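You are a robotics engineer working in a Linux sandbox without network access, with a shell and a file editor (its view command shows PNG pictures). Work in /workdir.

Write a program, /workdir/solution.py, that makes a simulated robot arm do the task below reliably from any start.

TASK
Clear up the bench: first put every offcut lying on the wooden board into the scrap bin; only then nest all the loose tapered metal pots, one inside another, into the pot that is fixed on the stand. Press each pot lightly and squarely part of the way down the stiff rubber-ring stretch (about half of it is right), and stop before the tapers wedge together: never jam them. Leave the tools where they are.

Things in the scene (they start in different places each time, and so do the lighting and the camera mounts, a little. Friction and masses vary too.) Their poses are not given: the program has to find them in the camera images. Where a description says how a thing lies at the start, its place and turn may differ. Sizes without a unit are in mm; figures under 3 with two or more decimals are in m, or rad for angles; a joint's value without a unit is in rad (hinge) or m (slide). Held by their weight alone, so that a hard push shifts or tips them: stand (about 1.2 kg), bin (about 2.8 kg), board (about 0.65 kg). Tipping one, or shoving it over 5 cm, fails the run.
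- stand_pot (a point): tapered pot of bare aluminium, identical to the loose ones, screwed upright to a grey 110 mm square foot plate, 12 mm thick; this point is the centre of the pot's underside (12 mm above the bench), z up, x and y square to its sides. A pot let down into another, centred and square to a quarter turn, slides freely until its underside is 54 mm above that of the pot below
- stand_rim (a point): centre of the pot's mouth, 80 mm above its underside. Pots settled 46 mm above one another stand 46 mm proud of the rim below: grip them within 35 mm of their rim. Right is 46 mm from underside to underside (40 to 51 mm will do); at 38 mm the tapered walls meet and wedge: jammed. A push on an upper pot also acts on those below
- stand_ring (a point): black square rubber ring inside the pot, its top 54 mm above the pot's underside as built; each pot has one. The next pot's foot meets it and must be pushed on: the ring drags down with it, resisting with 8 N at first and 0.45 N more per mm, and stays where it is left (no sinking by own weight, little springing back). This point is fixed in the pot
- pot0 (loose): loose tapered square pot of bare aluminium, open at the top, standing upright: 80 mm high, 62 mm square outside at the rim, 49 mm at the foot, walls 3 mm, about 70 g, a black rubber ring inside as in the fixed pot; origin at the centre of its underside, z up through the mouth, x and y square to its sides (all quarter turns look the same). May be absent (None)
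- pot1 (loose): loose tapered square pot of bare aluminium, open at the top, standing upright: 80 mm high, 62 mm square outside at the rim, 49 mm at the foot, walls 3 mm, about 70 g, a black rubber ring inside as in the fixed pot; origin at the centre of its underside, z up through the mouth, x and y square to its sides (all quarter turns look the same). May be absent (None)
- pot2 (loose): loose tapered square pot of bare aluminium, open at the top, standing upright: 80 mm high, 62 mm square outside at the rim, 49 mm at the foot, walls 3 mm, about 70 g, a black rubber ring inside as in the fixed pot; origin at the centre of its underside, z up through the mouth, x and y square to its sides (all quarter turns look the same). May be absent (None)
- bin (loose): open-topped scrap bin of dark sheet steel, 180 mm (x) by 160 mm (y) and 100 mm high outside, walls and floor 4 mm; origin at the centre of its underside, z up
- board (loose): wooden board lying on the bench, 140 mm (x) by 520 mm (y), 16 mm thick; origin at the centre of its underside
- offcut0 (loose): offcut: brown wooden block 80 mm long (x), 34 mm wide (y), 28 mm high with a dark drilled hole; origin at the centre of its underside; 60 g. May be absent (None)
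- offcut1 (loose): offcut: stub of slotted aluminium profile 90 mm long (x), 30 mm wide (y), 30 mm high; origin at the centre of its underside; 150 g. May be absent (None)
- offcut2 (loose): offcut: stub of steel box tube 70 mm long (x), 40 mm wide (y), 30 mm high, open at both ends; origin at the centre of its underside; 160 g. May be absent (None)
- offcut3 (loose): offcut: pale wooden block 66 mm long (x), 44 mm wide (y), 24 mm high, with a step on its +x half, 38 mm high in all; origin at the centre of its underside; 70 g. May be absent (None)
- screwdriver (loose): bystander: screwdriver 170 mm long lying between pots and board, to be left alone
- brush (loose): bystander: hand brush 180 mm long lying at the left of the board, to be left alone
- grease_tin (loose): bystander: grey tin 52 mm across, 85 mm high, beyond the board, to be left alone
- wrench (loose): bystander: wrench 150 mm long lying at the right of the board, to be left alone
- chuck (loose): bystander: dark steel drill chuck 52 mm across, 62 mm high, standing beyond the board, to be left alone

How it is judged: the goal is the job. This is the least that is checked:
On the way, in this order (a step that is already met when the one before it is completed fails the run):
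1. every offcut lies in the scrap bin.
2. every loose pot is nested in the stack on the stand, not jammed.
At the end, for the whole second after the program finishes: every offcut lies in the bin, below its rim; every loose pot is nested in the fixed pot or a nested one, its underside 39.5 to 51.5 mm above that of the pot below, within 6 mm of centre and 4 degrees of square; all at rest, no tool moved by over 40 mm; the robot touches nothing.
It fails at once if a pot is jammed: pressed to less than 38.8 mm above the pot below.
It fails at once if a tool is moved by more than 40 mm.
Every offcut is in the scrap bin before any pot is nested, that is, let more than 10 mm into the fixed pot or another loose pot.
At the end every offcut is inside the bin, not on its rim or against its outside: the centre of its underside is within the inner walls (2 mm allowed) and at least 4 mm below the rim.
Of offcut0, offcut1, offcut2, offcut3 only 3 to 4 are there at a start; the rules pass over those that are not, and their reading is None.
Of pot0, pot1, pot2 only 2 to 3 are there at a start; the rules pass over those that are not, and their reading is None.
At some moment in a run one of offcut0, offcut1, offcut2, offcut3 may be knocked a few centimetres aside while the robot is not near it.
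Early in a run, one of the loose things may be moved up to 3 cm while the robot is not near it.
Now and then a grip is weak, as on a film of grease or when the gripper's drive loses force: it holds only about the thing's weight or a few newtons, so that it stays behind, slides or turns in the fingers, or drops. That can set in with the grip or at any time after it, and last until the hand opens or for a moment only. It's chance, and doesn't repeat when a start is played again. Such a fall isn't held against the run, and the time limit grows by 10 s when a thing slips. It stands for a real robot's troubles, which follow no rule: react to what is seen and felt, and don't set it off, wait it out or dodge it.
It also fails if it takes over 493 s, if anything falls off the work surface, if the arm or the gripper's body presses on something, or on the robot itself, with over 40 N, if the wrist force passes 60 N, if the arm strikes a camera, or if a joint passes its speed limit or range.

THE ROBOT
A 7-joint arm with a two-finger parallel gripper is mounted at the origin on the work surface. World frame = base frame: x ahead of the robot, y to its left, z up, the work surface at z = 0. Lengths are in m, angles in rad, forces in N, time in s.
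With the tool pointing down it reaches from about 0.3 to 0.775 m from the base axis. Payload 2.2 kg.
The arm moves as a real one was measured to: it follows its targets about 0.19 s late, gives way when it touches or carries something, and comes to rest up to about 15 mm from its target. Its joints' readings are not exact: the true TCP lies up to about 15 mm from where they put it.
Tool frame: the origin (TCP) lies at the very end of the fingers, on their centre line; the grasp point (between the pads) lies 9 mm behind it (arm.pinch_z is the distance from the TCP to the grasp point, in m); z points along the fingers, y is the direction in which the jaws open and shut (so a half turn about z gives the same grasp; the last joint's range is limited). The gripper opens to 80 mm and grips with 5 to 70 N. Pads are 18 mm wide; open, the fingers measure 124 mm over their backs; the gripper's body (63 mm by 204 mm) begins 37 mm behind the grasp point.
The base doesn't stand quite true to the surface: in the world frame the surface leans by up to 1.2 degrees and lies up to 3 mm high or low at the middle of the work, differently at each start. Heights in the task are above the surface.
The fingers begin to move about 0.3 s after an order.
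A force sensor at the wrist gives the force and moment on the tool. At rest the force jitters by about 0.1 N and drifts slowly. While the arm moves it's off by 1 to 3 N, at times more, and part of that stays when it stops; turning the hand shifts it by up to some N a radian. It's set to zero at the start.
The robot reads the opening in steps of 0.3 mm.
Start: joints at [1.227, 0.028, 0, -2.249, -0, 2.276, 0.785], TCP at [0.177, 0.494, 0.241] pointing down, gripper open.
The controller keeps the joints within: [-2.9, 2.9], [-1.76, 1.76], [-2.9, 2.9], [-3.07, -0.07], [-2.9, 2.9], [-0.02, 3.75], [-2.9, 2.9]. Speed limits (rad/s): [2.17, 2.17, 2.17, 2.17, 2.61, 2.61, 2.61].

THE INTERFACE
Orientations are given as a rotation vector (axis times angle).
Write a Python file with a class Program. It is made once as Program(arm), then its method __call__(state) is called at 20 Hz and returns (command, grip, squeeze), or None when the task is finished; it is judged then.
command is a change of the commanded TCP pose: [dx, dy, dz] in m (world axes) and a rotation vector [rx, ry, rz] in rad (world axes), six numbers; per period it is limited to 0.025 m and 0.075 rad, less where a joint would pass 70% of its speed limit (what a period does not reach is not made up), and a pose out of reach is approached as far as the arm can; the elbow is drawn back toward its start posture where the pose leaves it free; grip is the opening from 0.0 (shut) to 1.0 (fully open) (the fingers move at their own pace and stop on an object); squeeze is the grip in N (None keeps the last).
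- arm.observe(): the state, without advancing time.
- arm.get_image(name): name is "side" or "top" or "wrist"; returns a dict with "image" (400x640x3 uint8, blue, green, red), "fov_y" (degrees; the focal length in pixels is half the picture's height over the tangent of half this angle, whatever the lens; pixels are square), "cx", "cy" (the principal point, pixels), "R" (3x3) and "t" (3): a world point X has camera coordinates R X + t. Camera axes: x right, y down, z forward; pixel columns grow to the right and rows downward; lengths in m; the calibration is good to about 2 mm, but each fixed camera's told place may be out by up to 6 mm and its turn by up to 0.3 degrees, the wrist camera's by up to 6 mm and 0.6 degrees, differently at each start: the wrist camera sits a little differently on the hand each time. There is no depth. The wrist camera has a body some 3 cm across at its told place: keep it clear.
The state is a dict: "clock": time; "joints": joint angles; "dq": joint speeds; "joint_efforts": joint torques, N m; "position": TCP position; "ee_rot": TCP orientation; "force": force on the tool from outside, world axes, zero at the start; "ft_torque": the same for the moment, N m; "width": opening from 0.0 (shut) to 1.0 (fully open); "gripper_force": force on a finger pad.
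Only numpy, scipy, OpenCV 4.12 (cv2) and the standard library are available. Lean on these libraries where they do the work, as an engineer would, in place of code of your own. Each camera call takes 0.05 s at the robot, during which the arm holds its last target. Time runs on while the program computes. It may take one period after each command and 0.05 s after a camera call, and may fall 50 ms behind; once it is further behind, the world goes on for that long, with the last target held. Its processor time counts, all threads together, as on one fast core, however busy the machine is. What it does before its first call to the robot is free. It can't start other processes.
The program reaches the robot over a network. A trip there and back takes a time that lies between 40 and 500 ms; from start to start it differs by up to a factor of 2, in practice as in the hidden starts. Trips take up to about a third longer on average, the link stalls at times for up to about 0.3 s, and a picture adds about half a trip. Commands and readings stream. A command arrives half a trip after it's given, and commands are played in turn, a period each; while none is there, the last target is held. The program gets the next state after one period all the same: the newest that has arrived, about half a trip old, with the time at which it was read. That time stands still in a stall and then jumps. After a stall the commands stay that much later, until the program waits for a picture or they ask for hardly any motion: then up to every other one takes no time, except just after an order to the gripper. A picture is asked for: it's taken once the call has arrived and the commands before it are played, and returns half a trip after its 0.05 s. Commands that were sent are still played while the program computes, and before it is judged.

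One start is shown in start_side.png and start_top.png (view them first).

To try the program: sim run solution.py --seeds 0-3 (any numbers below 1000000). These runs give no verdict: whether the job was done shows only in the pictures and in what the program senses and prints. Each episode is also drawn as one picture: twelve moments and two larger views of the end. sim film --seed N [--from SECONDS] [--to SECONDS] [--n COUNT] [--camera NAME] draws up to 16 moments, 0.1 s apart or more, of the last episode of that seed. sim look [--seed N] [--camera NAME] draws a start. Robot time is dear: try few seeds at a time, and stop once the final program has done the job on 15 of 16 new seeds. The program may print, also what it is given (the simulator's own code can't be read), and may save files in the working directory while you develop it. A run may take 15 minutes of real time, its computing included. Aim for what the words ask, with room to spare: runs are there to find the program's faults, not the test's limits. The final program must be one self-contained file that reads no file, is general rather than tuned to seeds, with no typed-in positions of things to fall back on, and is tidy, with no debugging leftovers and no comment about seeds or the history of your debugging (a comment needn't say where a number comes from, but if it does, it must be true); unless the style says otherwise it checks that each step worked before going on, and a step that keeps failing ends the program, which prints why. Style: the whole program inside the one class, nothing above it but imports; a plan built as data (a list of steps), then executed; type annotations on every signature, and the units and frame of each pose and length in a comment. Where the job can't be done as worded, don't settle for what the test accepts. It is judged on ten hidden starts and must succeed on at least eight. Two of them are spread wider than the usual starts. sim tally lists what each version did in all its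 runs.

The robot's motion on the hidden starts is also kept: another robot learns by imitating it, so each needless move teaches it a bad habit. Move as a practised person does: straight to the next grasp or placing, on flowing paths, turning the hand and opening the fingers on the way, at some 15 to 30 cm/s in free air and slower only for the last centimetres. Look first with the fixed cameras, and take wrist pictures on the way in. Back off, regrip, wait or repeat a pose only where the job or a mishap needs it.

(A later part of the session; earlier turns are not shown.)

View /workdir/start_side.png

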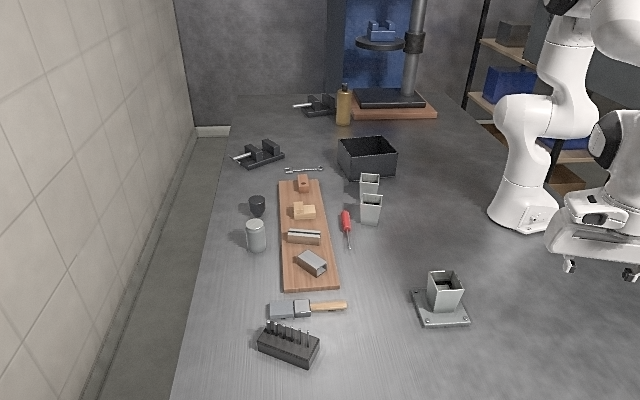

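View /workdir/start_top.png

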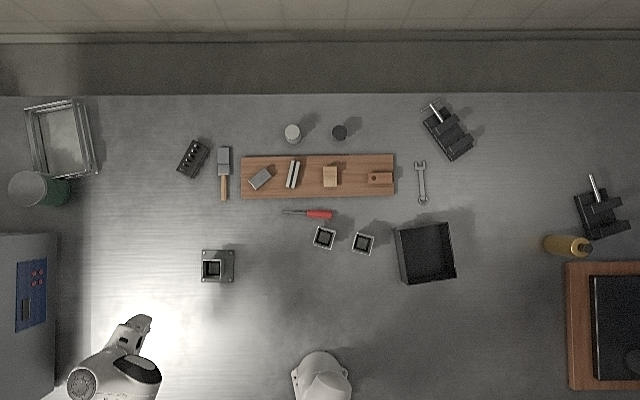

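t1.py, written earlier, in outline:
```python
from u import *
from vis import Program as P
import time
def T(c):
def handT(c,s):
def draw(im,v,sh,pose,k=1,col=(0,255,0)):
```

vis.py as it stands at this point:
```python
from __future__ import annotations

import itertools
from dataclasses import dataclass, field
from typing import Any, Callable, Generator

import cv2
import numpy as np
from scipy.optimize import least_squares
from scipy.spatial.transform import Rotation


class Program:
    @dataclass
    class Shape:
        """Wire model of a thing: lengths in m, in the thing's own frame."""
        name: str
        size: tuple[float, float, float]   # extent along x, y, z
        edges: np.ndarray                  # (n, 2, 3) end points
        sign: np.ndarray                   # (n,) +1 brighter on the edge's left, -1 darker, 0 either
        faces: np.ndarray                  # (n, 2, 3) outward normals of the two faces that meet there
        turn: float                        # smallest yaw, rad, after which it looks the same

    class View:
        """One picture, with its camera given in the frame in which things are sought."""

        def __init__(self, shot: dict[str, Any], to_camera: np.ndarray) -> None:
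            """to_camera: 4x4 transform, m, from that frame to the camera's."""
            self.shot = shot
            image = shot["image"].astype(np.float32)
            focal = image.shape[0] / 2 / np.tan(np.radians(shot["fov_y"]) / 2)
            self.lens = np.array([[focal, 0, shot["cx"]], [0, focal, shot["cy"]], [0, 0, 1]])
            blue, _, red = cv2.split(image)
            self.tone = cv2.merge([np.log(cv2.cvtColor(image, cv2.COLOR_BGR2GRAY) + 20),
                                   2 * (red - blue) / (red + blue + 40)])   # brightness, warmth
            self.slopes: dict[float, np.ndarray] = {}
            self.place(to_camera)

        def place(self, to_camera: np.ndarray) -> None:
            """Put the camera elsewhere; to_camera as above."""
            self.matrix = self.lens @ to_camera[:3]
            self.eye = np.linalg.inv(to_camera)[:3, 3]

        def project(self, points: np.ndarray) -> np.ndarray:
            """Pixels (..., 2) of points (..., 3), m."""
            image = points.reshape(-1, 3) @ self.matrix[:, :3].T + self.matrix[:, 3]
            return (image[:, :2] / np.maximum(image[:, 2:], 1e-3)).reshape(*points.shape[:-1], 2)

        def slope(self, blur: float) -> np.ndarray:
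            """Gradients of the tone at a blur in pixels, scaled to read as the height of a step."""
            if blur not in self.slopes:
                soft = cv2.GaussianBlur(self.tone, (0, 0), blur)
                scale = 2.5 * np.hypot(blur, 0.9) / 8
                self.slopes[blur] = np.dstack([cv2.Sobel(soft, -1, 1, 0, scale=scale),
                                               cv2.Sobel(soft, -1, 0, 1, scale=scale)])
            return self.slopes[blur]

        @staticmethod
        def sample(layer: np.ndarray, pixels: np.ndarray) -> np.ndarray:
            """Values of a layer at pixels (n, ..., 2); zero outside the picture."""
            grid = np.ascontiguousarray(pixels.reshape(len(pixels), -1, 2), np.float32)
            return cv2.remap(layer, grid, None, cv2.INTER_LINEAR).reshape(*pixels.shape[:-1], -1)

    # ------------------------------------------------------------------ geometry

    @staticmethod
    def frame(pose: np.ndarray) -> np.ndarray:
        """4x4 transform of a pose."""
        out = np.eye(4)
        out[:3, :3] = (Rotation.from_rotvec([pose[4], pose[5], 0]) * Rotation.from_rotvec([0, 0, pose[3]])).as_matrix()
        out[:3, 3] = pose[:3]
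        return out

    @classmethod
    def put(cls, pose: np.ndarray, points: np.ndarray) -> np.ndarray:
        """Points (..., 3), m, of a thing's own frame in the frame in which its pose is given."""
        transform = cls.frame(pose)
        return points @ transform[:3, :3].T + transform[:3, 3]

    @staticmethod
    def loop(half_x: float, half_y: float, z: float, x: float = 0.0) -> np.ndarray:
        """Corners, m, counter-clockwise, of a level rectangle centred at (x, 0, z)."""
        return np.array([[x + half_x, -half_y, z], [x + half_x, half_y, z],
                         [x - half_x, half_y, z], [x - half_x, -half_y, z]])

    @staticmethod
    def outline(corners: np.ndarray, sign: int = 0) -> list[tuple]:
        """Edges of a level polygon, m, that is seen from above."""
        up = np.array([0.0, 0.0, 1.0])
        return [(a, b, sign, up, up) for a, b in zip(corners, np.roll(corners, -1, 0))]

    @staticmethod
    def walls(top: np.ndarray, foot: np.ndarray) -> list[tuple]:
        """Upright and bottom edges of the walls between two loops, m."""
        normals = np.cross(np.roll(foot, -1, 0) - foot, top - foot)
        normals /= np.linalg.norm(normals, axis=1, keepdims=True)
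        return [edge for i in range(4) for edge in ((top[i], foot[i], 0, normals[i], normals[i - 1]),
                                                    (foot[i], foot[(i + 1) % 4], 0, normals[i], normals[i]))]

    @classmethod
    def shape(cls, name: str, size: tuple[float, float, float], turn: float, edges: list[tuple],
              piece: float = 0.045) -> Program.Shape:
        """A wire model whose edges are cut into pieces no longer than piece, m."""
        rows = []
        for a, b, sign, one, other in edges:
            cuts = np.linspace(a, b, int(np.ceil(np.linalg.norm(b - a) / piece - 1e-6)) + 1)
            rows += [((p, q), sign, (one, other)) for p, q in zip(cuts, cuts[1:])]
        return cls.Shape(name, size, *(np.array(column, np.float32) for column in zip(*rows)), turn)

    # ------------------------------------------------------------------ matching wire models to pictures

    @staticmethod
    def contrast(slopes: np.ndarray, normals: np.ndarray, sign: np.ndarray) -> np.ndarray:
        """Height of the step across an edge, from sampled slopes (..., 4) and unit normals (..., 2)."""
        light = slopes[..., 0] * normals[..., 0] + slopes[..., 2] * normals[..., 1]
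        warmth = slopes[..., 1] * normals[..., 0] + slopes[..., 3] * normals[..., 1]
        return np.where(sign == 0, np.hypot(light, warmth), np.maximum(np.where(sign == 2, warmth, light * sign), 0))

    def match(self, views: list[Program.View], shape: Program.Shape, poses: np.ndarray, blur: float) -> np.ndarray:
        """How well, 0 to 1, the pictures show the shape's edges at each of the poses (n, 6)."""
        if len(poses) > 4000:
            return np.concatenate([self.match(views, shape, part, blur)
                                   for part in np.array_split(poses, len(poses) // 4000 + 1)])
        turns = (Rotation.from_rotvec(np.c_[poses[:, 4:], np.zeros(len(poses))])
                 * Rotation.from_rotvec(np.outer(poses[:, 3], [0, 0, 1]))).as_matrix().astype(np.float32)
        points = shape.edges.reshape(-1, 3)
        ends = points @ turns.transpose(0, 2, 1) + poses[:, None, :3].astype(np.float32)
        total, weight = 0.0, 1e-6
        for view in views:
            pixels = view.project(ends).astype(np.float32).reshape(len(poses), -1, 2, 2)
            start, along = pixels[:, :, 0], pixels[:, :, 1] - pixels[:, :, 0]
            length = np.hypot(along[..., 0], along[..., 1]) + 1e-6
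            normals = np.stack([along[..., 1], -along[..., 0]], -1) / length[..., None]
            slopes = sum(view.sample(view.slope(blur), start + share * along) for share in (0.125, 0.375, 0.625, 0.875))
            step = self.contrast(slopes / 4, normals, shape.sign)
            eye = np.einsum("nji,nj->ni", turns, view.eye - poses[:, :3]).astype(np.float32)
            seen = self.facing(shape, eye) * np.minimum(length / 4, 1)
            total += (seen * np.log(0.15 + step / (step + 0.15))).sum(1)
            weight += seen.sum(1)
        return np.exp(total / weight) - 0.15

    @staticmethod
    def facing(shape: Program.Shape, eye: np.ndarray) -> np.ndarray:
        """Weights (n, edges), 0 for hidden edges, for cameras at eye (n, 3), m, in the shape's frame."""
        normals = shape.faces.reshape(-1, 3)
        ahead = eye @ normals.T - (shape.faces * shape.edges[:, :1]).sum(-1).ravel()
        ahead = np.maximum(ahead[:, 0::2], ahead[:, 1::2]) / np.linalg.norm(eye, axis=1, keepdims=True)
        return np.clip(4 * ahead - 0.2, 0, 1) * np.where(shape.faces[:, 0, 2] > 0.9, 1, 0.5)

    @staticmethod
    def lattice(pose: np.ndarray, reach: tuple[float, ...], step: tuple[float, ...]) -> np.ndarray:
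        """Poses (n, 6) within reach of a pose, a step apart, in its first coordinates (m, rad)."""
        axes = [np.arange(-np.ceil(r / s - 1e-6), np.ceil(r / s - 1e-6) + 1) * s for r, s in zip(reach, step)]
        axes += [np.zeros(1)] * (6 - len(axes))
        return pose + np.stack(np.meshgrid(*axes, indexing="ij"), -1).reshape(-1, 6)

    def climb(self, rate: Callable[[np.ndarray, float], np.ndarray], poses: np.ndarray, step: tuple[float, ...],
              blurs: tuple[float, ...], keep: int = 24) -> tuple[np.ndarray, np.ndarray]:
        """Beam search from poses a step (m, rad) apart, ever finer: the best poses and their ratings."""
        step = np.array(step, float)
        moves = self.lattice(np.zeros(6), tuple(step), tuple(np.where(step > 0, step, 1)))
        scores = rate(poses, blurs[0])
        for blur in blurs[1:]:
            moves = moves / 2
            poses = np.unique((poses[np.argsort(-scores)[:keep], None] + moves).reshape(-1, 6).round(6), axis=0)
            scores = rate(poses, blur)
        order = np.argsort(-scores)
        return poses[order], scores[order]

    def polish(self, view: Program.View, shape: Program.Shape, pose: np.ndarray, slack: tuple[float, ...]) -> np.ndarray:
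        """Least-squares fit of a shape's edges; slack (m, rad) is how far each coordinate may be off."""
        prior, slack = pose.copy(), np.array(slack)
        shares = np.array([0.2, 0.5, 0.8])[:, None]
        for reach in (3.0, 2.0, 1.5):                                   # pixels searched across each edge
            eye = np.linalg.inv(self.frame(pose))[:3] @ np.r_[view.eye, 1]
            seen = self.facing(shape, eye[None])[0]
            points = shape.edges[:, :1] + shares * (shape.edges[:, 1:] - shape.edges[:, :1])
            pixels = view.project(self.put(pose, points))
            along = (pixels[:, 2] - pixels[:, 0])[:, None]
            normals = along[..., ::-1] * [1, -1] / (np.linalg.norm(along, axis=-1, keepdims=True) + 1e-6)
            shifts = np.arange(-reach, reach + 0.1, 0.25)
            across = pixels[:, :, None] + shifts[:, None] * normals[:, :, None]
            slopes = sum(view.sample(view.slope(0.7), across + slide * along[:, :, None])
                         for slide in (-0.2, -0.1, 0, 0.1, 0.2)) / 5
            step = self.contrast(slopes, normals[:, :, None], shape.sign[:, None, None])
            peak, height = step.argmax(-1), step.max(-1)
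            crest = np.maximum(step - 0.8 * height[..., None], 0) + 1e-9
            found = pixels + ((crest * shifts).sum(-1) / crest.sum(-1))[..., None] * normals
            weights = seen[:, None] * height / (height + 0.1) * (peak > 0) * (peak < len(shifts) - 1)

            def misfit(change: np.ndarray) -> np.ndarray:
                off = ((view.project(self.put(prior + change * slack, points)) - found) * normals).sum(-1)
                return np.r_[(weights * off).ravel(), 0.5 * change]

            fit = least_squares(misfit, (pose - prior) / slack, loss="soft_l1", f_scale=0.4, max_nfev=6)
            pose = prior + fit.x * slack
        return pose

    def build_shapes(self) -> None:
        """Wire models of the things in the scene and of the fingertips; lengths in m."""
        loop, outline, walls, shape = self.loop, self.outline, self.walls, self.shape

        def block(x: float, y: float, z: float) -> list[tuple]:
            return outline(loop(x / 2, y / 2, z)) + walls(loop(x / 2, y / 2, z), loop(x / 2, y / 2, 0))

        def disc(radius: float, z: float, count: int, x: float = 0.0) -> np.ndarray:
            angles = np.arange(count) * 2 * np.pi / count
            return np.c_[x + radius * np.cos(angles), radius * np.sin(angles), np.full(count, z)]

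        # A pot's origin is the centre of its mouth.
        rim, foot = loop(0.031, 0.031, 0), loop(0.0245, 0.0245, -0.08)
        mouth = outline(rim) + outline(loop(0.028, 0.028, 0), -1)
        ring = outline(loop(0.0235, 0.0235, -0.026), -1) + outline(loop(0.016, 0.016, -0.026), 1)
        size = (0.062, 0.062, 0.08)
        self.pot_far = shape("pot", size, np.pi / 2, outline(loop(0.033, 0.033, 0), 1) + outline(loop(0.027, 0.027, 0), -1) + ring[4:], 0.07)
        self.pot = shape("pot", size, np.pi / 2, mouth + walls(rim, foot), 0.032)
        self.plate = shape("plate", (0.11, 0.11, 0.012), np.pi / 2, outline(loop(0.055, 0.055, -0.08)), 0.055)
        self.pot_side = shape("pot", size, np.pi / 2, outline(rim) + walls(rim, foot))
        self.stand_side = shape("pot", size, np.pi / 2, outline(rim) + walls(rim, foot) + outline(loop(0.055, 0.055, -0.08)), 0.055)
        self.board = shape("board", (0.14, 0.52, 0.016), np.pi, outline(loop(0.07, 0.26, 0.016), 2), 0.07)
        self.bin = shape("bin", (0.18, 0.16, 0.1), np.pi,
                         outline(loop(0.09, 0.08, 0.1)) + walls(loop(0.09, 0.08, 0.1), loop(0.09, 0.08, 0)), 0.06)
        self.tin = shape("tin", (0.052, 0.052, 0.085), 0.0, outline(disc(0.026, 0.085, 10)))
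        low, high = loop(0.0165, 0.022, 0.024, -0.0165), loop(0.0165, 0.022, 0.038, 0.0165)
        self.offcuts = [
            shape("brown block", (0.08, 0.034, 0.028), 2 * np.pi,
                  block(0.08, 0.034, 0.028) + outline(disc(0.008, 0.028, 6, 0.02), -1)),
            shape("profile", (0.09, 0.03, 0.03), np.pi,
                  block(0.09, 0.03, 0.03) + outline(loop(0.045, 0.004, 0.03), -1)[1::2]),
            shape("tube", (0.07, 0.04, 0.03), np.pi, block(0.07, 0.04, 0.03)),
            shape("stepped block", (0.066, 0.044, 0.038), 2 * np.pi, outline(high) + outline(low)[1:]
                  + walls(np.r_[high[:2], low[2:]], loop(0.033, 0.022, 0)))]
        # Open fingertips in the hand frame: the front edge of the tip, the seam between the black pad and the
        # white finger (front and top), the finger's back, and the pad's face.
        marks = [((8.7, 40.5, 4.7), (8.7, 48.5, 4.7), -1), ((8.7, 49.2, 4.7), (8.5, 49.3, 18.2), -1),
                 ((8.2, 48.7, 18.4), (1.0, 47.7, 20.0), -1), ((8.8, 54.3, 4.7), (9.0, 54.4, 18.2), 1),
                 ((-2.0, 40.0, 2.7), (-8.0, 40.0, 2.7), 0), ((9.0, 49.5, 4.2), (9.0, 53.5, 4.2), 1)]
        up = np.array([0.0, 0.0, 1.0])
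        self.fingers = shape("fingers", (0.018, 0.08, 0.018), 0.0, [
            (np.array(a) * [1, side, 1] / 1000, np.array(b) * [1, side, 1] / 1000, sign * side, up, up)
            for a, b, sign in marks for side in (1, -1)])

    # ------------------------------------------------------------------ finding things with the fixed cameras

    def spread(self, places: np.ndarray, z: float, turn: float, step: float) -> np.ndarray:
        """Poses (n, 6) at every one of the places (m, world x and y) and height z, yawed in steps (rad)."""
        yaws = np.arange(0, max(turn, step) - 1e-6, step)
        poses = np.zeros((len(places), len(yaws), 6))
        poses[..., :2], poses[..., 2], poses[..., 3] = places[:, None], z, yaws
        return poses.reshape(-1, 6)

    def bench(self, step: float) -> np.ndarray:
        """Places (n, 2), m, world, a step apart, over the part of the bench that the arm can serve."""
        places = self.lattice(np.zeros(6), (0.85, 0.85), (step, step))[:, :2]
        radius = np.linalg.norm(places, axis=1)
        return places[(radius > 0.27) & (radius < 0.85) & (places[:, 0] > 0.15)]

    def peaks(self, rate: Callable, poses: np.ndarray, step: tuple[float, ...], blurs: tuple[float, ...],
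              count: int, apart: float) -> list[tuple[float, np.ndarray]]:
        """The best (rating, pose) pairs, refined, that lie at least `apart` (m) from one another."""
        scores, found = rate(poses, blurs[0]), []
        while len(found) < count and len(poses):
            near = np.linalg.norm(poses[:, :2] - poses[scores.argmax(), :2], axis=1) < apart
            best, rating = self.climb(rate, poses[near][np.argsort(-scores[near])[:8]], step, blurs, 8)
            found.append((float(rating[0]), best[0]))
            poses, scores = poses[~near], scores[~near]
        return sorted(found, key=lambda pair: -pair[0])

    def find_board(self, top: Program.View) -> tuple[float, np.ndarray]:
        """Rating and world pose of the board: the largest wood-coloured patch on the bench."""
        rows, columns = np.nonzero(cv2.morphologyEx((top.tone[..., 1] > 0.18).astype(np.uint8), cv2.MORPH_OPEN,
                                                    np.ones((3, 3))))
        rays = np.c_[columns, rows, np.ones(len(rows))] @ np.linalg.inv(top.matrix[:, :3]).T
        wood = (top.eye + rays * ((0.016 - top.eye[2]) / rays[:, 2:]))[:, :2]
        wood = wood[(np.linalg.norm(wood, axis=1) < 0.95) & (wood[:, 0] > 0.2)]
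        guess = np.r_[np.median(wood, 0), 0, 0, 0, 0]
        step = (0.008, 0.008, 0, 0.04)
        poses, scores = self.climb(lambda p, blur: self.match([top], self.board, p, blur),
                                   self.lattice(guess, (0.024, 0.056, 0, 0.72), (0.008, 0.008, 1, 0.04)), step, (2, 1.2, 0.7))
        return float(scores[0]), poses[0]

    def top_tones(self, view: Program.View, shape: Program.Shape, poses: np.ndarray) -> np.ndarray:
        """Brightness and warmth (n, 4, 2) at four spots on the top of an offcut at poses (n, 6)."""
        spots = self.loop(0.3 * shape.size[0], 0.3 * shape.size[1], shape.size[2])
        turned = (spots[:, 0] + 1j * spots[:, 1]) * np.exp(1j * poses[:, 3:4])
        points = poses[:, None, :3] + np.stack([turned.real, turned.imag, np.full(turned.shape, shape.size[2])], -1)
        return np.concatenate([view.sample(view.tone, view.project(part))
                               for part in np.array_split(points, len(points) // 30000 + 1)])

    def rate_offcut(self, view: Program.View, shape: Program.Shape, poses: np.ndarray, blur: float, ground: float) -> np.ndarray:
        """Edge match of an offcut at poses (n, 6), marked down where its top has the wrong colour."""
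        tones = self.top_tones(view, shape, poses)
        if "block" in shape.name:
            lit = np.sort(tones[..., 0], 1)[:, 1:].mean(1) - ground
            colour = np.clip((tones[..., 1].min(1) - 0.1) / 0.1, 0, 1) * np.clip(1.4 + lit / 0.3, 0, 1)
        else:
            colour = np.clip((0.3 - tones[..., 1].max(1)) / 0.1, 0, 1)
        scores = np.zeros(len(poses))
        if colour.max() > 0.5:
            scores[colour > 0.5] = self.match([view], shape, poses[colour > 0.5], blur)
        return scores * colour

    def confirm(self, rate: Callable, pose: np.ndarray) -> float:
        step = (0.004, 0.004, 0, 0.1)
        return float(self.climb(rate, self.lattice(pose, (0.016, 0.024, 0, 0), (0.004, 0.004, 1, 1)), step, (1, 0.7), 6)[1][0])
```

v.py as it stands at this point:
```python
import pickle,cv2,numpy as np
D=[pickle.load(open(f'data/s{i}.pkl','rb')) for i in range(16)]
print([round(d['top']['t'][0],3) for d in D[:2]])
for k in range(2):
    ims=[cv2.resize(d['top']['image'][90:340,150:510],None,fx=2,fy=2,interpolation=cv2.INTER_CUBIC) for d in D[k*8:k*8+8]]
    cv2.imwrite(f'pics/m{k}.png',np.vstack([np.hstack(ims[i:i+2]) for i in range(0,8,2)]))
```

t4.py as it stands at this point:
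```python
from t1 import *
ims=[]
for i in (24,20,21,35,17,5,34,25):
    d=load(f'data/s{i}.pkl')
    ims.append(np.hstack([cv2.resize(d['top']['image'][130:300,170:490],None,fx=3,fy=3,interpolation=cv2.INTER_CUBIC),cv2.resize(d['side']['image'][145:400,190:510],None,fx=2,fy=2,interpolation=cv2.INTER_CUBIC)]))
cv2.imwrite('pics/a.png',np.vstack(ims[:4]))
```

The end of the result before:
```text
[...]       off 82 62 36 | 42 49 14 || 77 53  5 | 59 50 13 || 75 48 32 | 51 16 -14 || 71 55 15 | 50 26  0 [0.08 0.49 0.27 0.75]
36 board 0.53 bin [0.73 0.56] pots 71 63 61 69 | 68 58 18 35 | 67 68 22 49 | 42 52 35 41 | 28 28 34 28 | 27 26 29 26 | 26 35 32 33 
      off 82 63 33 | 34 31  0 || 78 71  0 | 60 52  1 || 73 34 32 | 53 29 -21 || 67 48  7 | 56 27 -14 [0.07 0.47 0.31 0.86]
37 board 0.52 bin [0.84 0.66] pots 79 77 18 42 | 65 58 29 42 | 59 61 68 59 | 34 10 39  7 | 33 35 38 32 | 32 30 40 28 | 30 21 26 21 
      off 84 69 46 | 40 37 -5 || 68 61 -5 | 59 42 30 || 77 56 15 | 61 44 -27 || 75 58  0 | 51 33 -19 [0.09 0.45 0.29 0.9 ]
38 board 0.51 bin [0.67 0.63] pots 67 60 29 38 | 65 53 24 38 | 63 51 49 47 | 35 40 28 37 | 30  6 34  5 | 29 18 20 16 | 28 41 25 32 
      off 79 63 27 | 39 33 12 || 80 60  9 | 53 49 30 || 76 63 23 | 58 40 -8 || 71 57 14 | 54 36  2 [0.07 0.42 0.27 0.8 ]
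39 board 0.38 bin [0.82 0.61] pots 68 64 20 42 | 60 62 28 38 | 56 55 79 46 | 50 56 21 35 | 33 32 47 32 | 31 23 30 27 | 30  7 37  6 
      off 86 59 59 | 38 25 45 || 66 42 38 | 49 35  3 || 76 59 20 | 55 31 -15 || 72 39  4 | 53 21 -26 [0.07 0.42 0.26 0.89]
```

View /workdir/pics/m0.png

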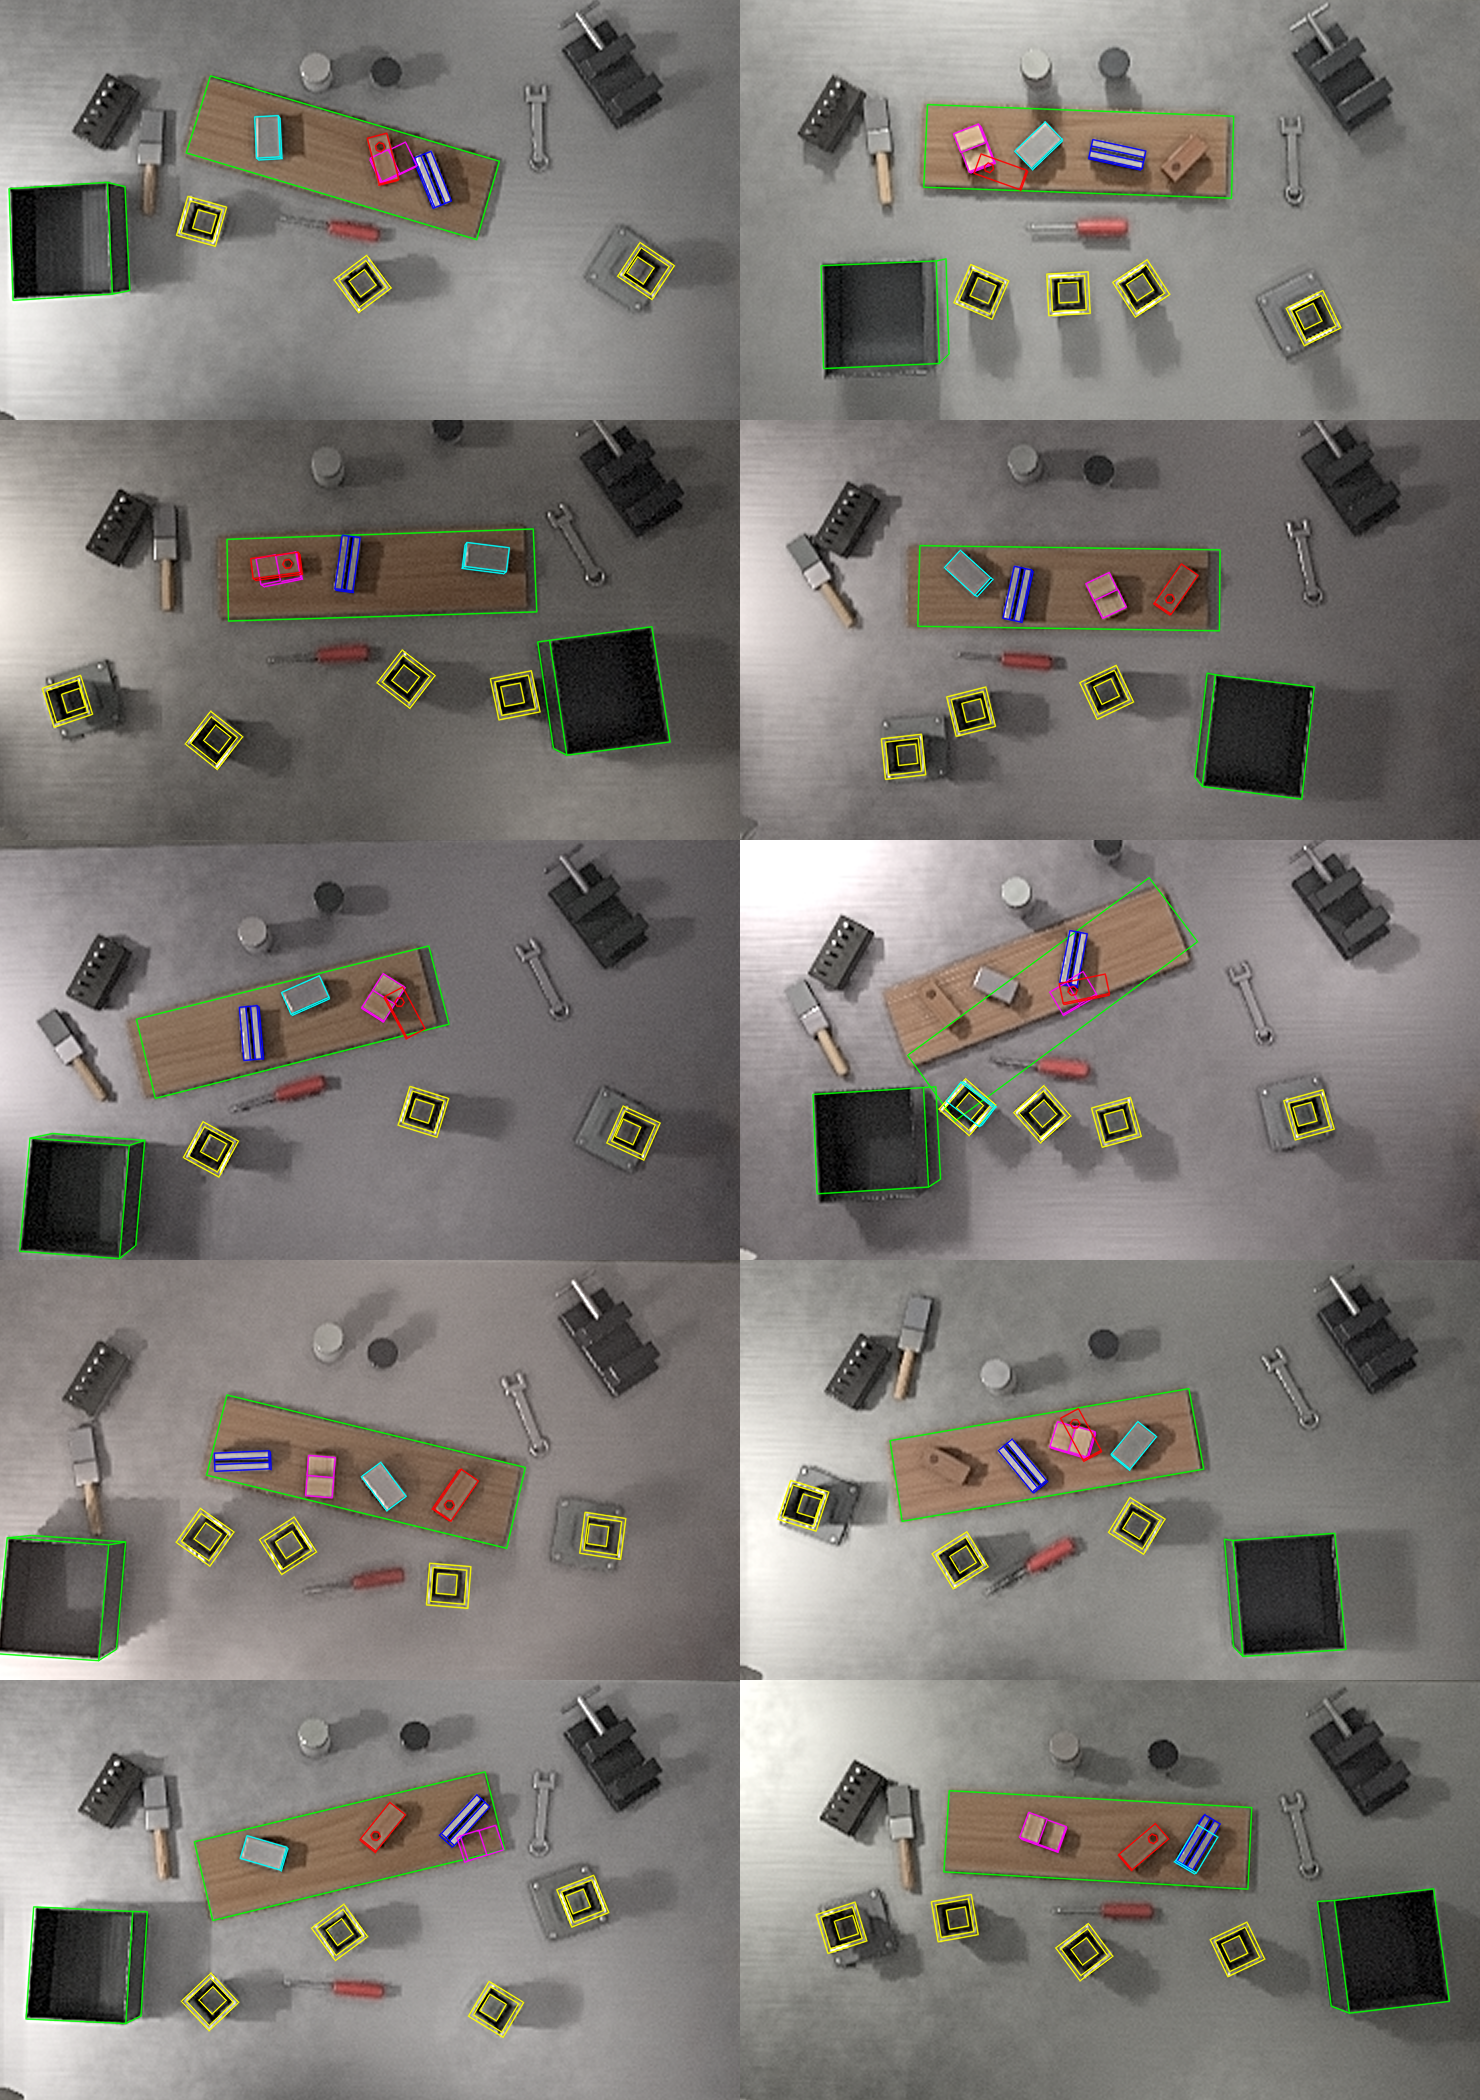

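```bash
cd /workdir; python3 - <<'E'
s=open('vis.py').read()
a=s.index("        rows, columns = np.nonzero(");b=s.index("    def top_tones")
s=s[:a]+'''        wood = cv2.morphologyEx((top.tone[..., 1] > 0.18).astype(np.uint8), cv2.MORPH_OPEN, np.ones((3, 3)))
        best = 0.0, np.zeros(6)
        for contour in cv2.findContours(wood, cv2.RETR_EXTERNAL, cv2.CHAIN_APPROX_SIMPLE)[0]:
            rays = np.c_[contour[:, 0], np.ones(len(contour))] @ np.linalg.inv(top.matrix[:, :3]).T
            patch = (top.eye + rays * ((0.016 - top.eye[2]) / rays[:, 2:]))[:, :2]
            centre, sides, angle = cv2.minAreaRect(patch.astype(np.float32))
            if 0.4 < max(sides) < 0.75 and 0.1 < min(sides) < 0.3:
                guess = np.r_[centre, 0, np.radians(angle) + np.pi / 2 * (sides[0] > sides[1]), 0, 0]
                step = (0.008, 0.008, 0, 0.04)
                poses, scores = self.climb(lambda p, blur: self.match([top], self.board, p, blur),
                                           self.lattice(guess, (0.04, 0.056, 0, 0.2), (0.008, 0.008, 1, 0.04)), step, (2, 1.2, 0.7))
                if scores[0] > best[0]:
                    best = float(scores[0]), poses[0]
        return best

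'''+s[b:]
open('vis.py','w').write(s)
E
cat > t5.py <<'E'
from t1 import *
p.build_shapes();ims=[]
for i in range(40):
    d=load(f'data/s{i}.pkl');v=P.View(d['top'],T(d['top']));sd=P.View(d['side'],T(d['side']))
    sb,b=p.find_board(v)
    g=p.lattice(np.zeros(6),(.075,.265),(.002,.002))[:,:3].reshape(77,-1,3)+[0,0,.044]
    px=v.project(p.put(b,g)); im=v.sample(d['top']['image'],px)
    f=cv2.GaussianBlur(im.astype(np.float32),(0,0),1.2)+10;L=np.log(f);hue=L[...,2]-1.8*L[...,1]+.8*L[...,0];hue-=np.median(hue)
    l=v.sample(v.tone,px)[...,0];l=cv2.GaussianBlur(l,(0,0),1.)
    r=np.min([np.roll(l,(round(6.5*np.sin(a)),round(6.5*np.cos(a))),(0,1)) for a in np.arange(12)*np.pi/6],0)-cv2.blur(l,(3,3))
    warm=v.sample(v.tone,px)[...,1]; r*=cv2.erode((warm>.15).astype(np.uint8),np.ones((11,11)))
    r[:8]=r[-8:]=0;r[:,:8]=r[:,-8:]=0
    m=r.max();y,x=np.unravel_index(r.argmax(),r.shape);r2=r.copy();r2[max(0,y-10):y+10,max(0,x-10):x+10]=0
    m=lambda sh,v=v:(lambda q,bl:p.match([v],sh,q,bl))
    bins=p.peaks(m(p.bin),p.spread(p.bench(.02),0,np.pi,np.pi/15),(.02,.02,0,.2),(3,2),1,.1)
    bs=[p.climb(m(p.bin),p.lattice(bins[0][1]+[0,0,0,k,0,0],(.016,.016,0,.1),(.004,.004,1,.05)),(.004,.004,0,.05),(1,.7)) for k in (0,np.pi/2)]
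    print(i,'%.2f'%sb,'hole %.2f %.2f'%(r.max(),r2.max()),*[np.array([s[0],p.confirm(m(p.bin,sd),q[0]),(q[0][3]+1)%np.pi-1]) for q,s in bs])
    ims.append(np.hstack([im,cv2.cvtColor(np.clip(128+hue*1000,0,255).astype(np.uint8),8),cv2.cvtColor(np.clip(r*1000,0,255).astype(np.uint8),8)]))
cv2.imwrite('pics/a.png',np.hstack([np.vstack(ims[:20]),np.vstack(ims[20:])]))
E
export OMP_NUM_THREADS=1 OPENBLAS_NUM_THREADS=1; python3 t5.py
```

View /workdir/pics/a.png

```text
0 0.54 hole 0.54 0.11 [0.89 0.73 0.07] [0.64 0.43 1.65]
1 0.56 hole 0.37 0.36 [0.7  0.46 1.63] [0.69 0.73 0.03]
2 0.53 hole 0.55 0.21 [0.79 0.69 0.13] [0.66 0.52 1.68]
3 0.53 hole 0.28 0.22 [ 0.81  0.74 -0.11] [0.64 0.54 1.46]
4 0.53 hole 0.27 0.16 [ 0.83  0.7  -0.1 ] [0.68 0.37 1.5 ]
5 0.53 hole 0.36 0.14 [0.72 0.4  1.63] [0.62 0.69 0.05]
6 0.49 hole 0.42 0.10 [ 0.71  0.73 -0.05] [0.54 0.38 1.62]
7 0.54 hole 0.28 0.22 [0.81 0.66 0.1 ] [0.59 0.46 1.67]
8 0.58 hole 0.49 0.17 [ 0.84  0.69 -0.03] [0.7  0.37 1.55]
9 0.55 hole 0.55 0.21 [0.83 0.7  0.13] [0.64 0.51 1.68]
10 0.54 hole 0.42 0.05 [0.72 0.65 0.08] [0.53 0.36 1.68]
11 0.58 hole 0.49 0.39 [ 0.84  0.68 -0.11] [0.7  0.39 1.49]
12 0.53 hole 0.46 0.24 [0.83 0.79 0.05] [0.68 0.52 1.62]
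13 0.53 hole 0.14 0.06 [ 0.79  0.74 -0.16] [0.58 0.56 1.44]
14 0.57 hole 0.39 0.11 [0.81 0.76 0.07] [0.63 0.54 1.65]
15 0.52 hole 0.35 0.28 [ 0.65  0.75 -0.05] [0.55 0.39 1.52]
16 0.55 hole 0.44 0.22 [ 0.83  0.76 -0.07] [0.56 0.67 1.5 ]
17 0.50 hole 0.18 0.11 [0.71 0.69 0.05] [0.49 0.4  1.6 ]
18 0.54 hole 0.43 0.17 [0.8  0.68 0.02] [0.68 0.5  1.6 ]
19 0.51 hole 0.50 0.24 [0.8  0.67 0.  ] [0.63 0.48 1.6 ]
20 0.55 hole 0.44 0.14 [0.75 0.77 0.13] [0.49 0.62 1.71]
21 0.50 hole 0.09 0.08 [ 0.8   0.72 -0.03] [0.61 0.49 1.57]
22 0.58 hole 0.34 0.10 [0.7  0.61 0.05] [0.66 0.35 1.62]
23 0.55 hole 0.41 0.14 [ 0.86  0.68 -0.07] [0.68 0.36 1.5 ]
24 0.54 hole 0.41 0.21 [ 0.76  0.72 -0.13] [0.62 0.53 1.44]
25 0.49 hole 0.43 0.17 [0.6  0.35 1.65] [0.57 0.72 0.08]
26 0.56 hole 0.30 0.16 [0.71 0.69 0.05] [0.63 0.39 1.62]
27 0.60 hole 0.43 0.12 [ 0.77  0.71 -0.1 ] [0.55 0.51 1.45]
28 0.53 hole 0.44 0.24 [0.69 0.46 1.63] [0.8  0.7  0.08]
29 0.57 hole 0.52 0.28 [ 0.81  0.65 -0.03] [0.71 0.33 1.55]
30 0.54 hole 0.44 0.21 [0.66 0.38 1.47] [ 0.56  0.69 -0.1 ]
31 0.54 hole 0.44 0.29 [ 0.82  0.74 -0.1 ] [0.66 0.5  1.47]
32 0.51 hole 0.40 0.20 [ 0.85  0.71 -0.1 ] [0.71 0.35 1.45]
33 0.54 hole 0.34 0.15 [0.77 0.7  0.  ] [0.64 0.52 1.6 ]
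34 0.48 hole 0.53 0.08 [0.69 0.61 0.12] [0.52 0.37 1.7 ]
35 0.49 hole 0.48 0.24 [0.75 0.69 0.13] [0.56 0.47 1.71]
36 0.53 hole 0.36 0.18 [0.73 0.68 0.1 ] [0.56 0.33 1.67]
37 0.52 hole 0.54 0.12 [ 0.84  0.77 -0.13] [0.66 0.52 1.46]
38 0.51 hole 0.41 0.30 [0.67 0.42 1.57] [0.63 0.72 0.02]
39 0.58 hole 0.44 0.22 [ 0.82  0.68 -0.07] [0.61 0.43 1.5 ]
```

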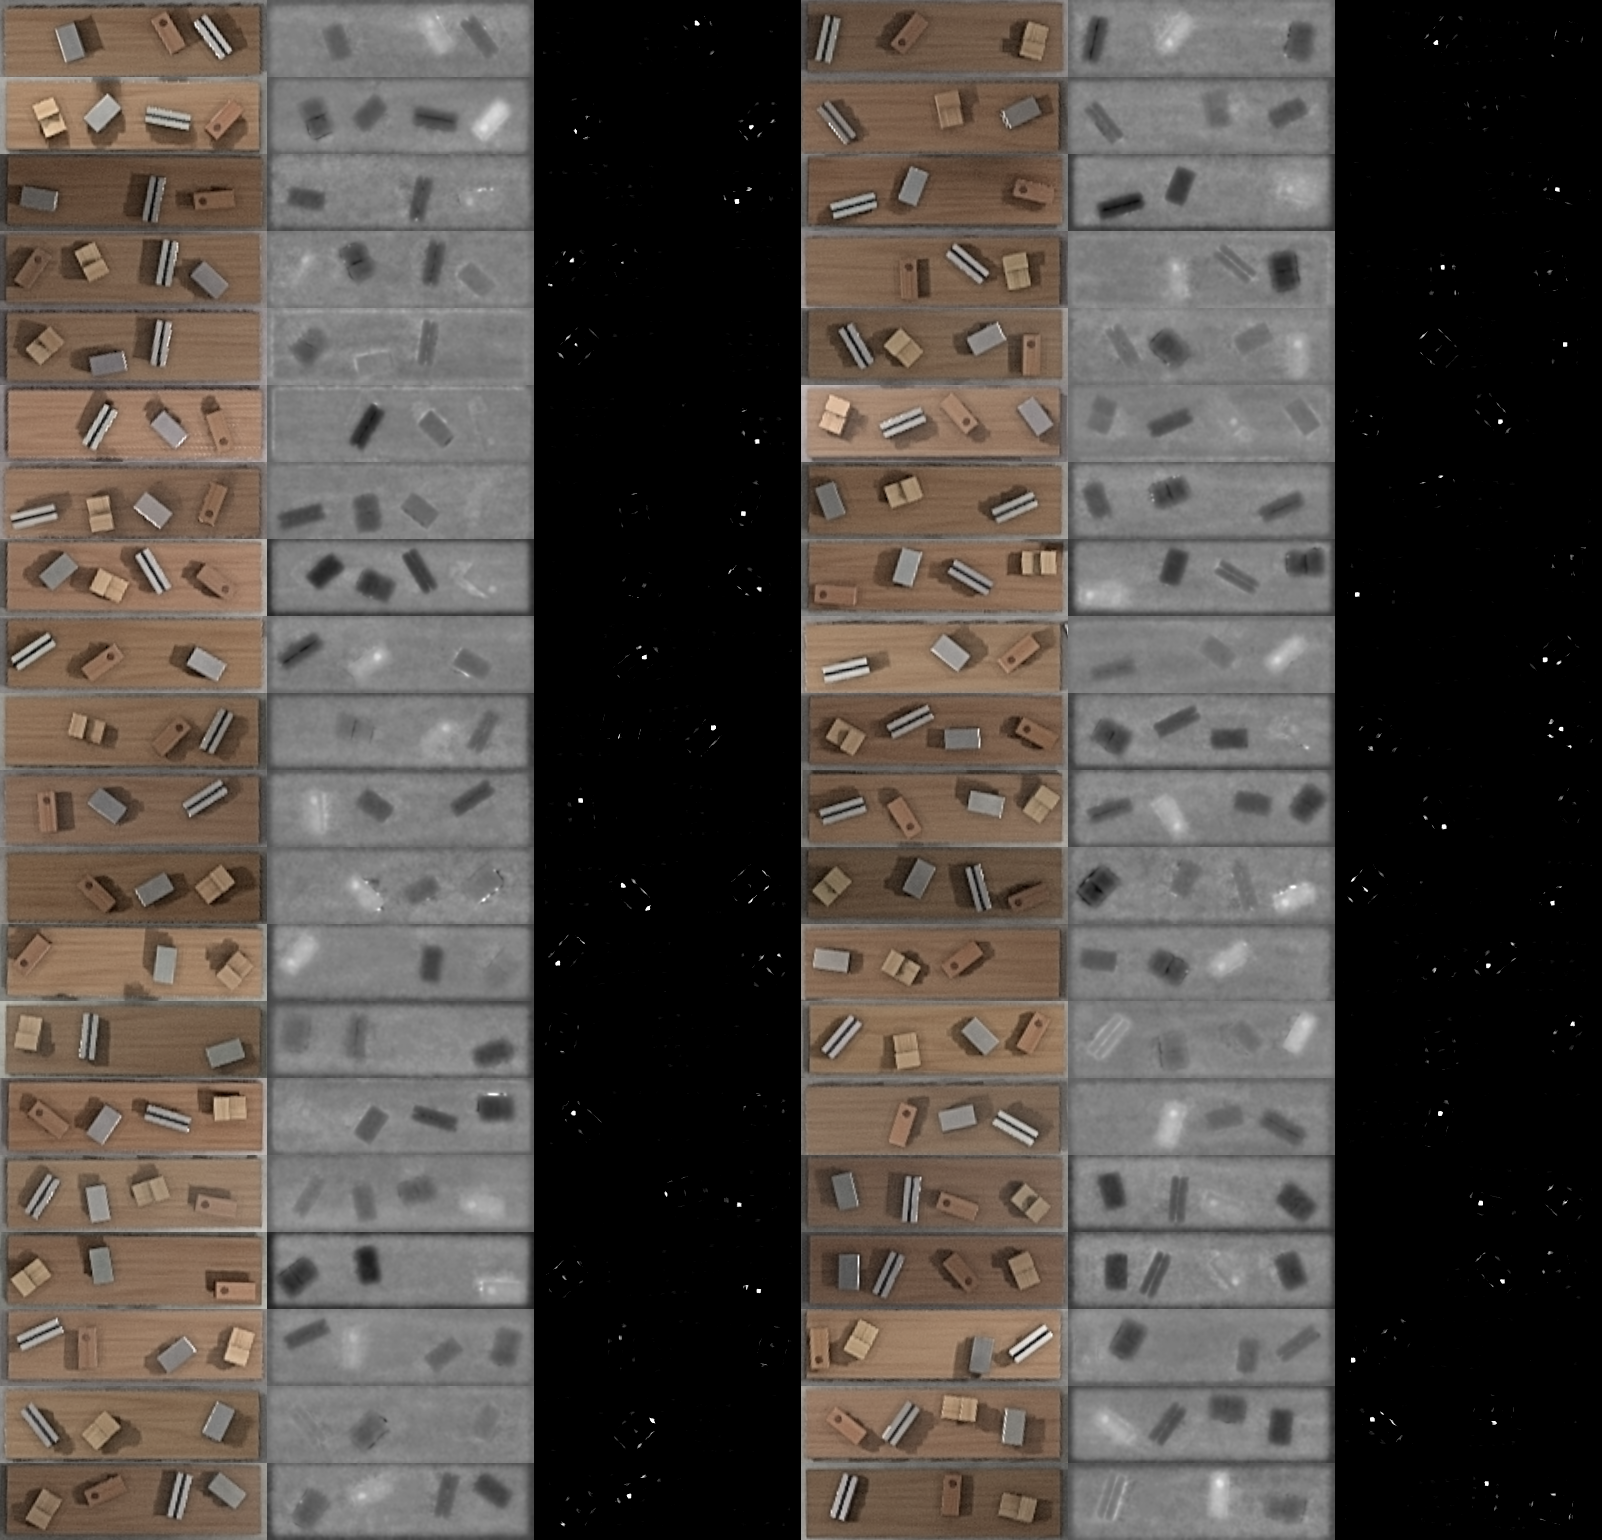

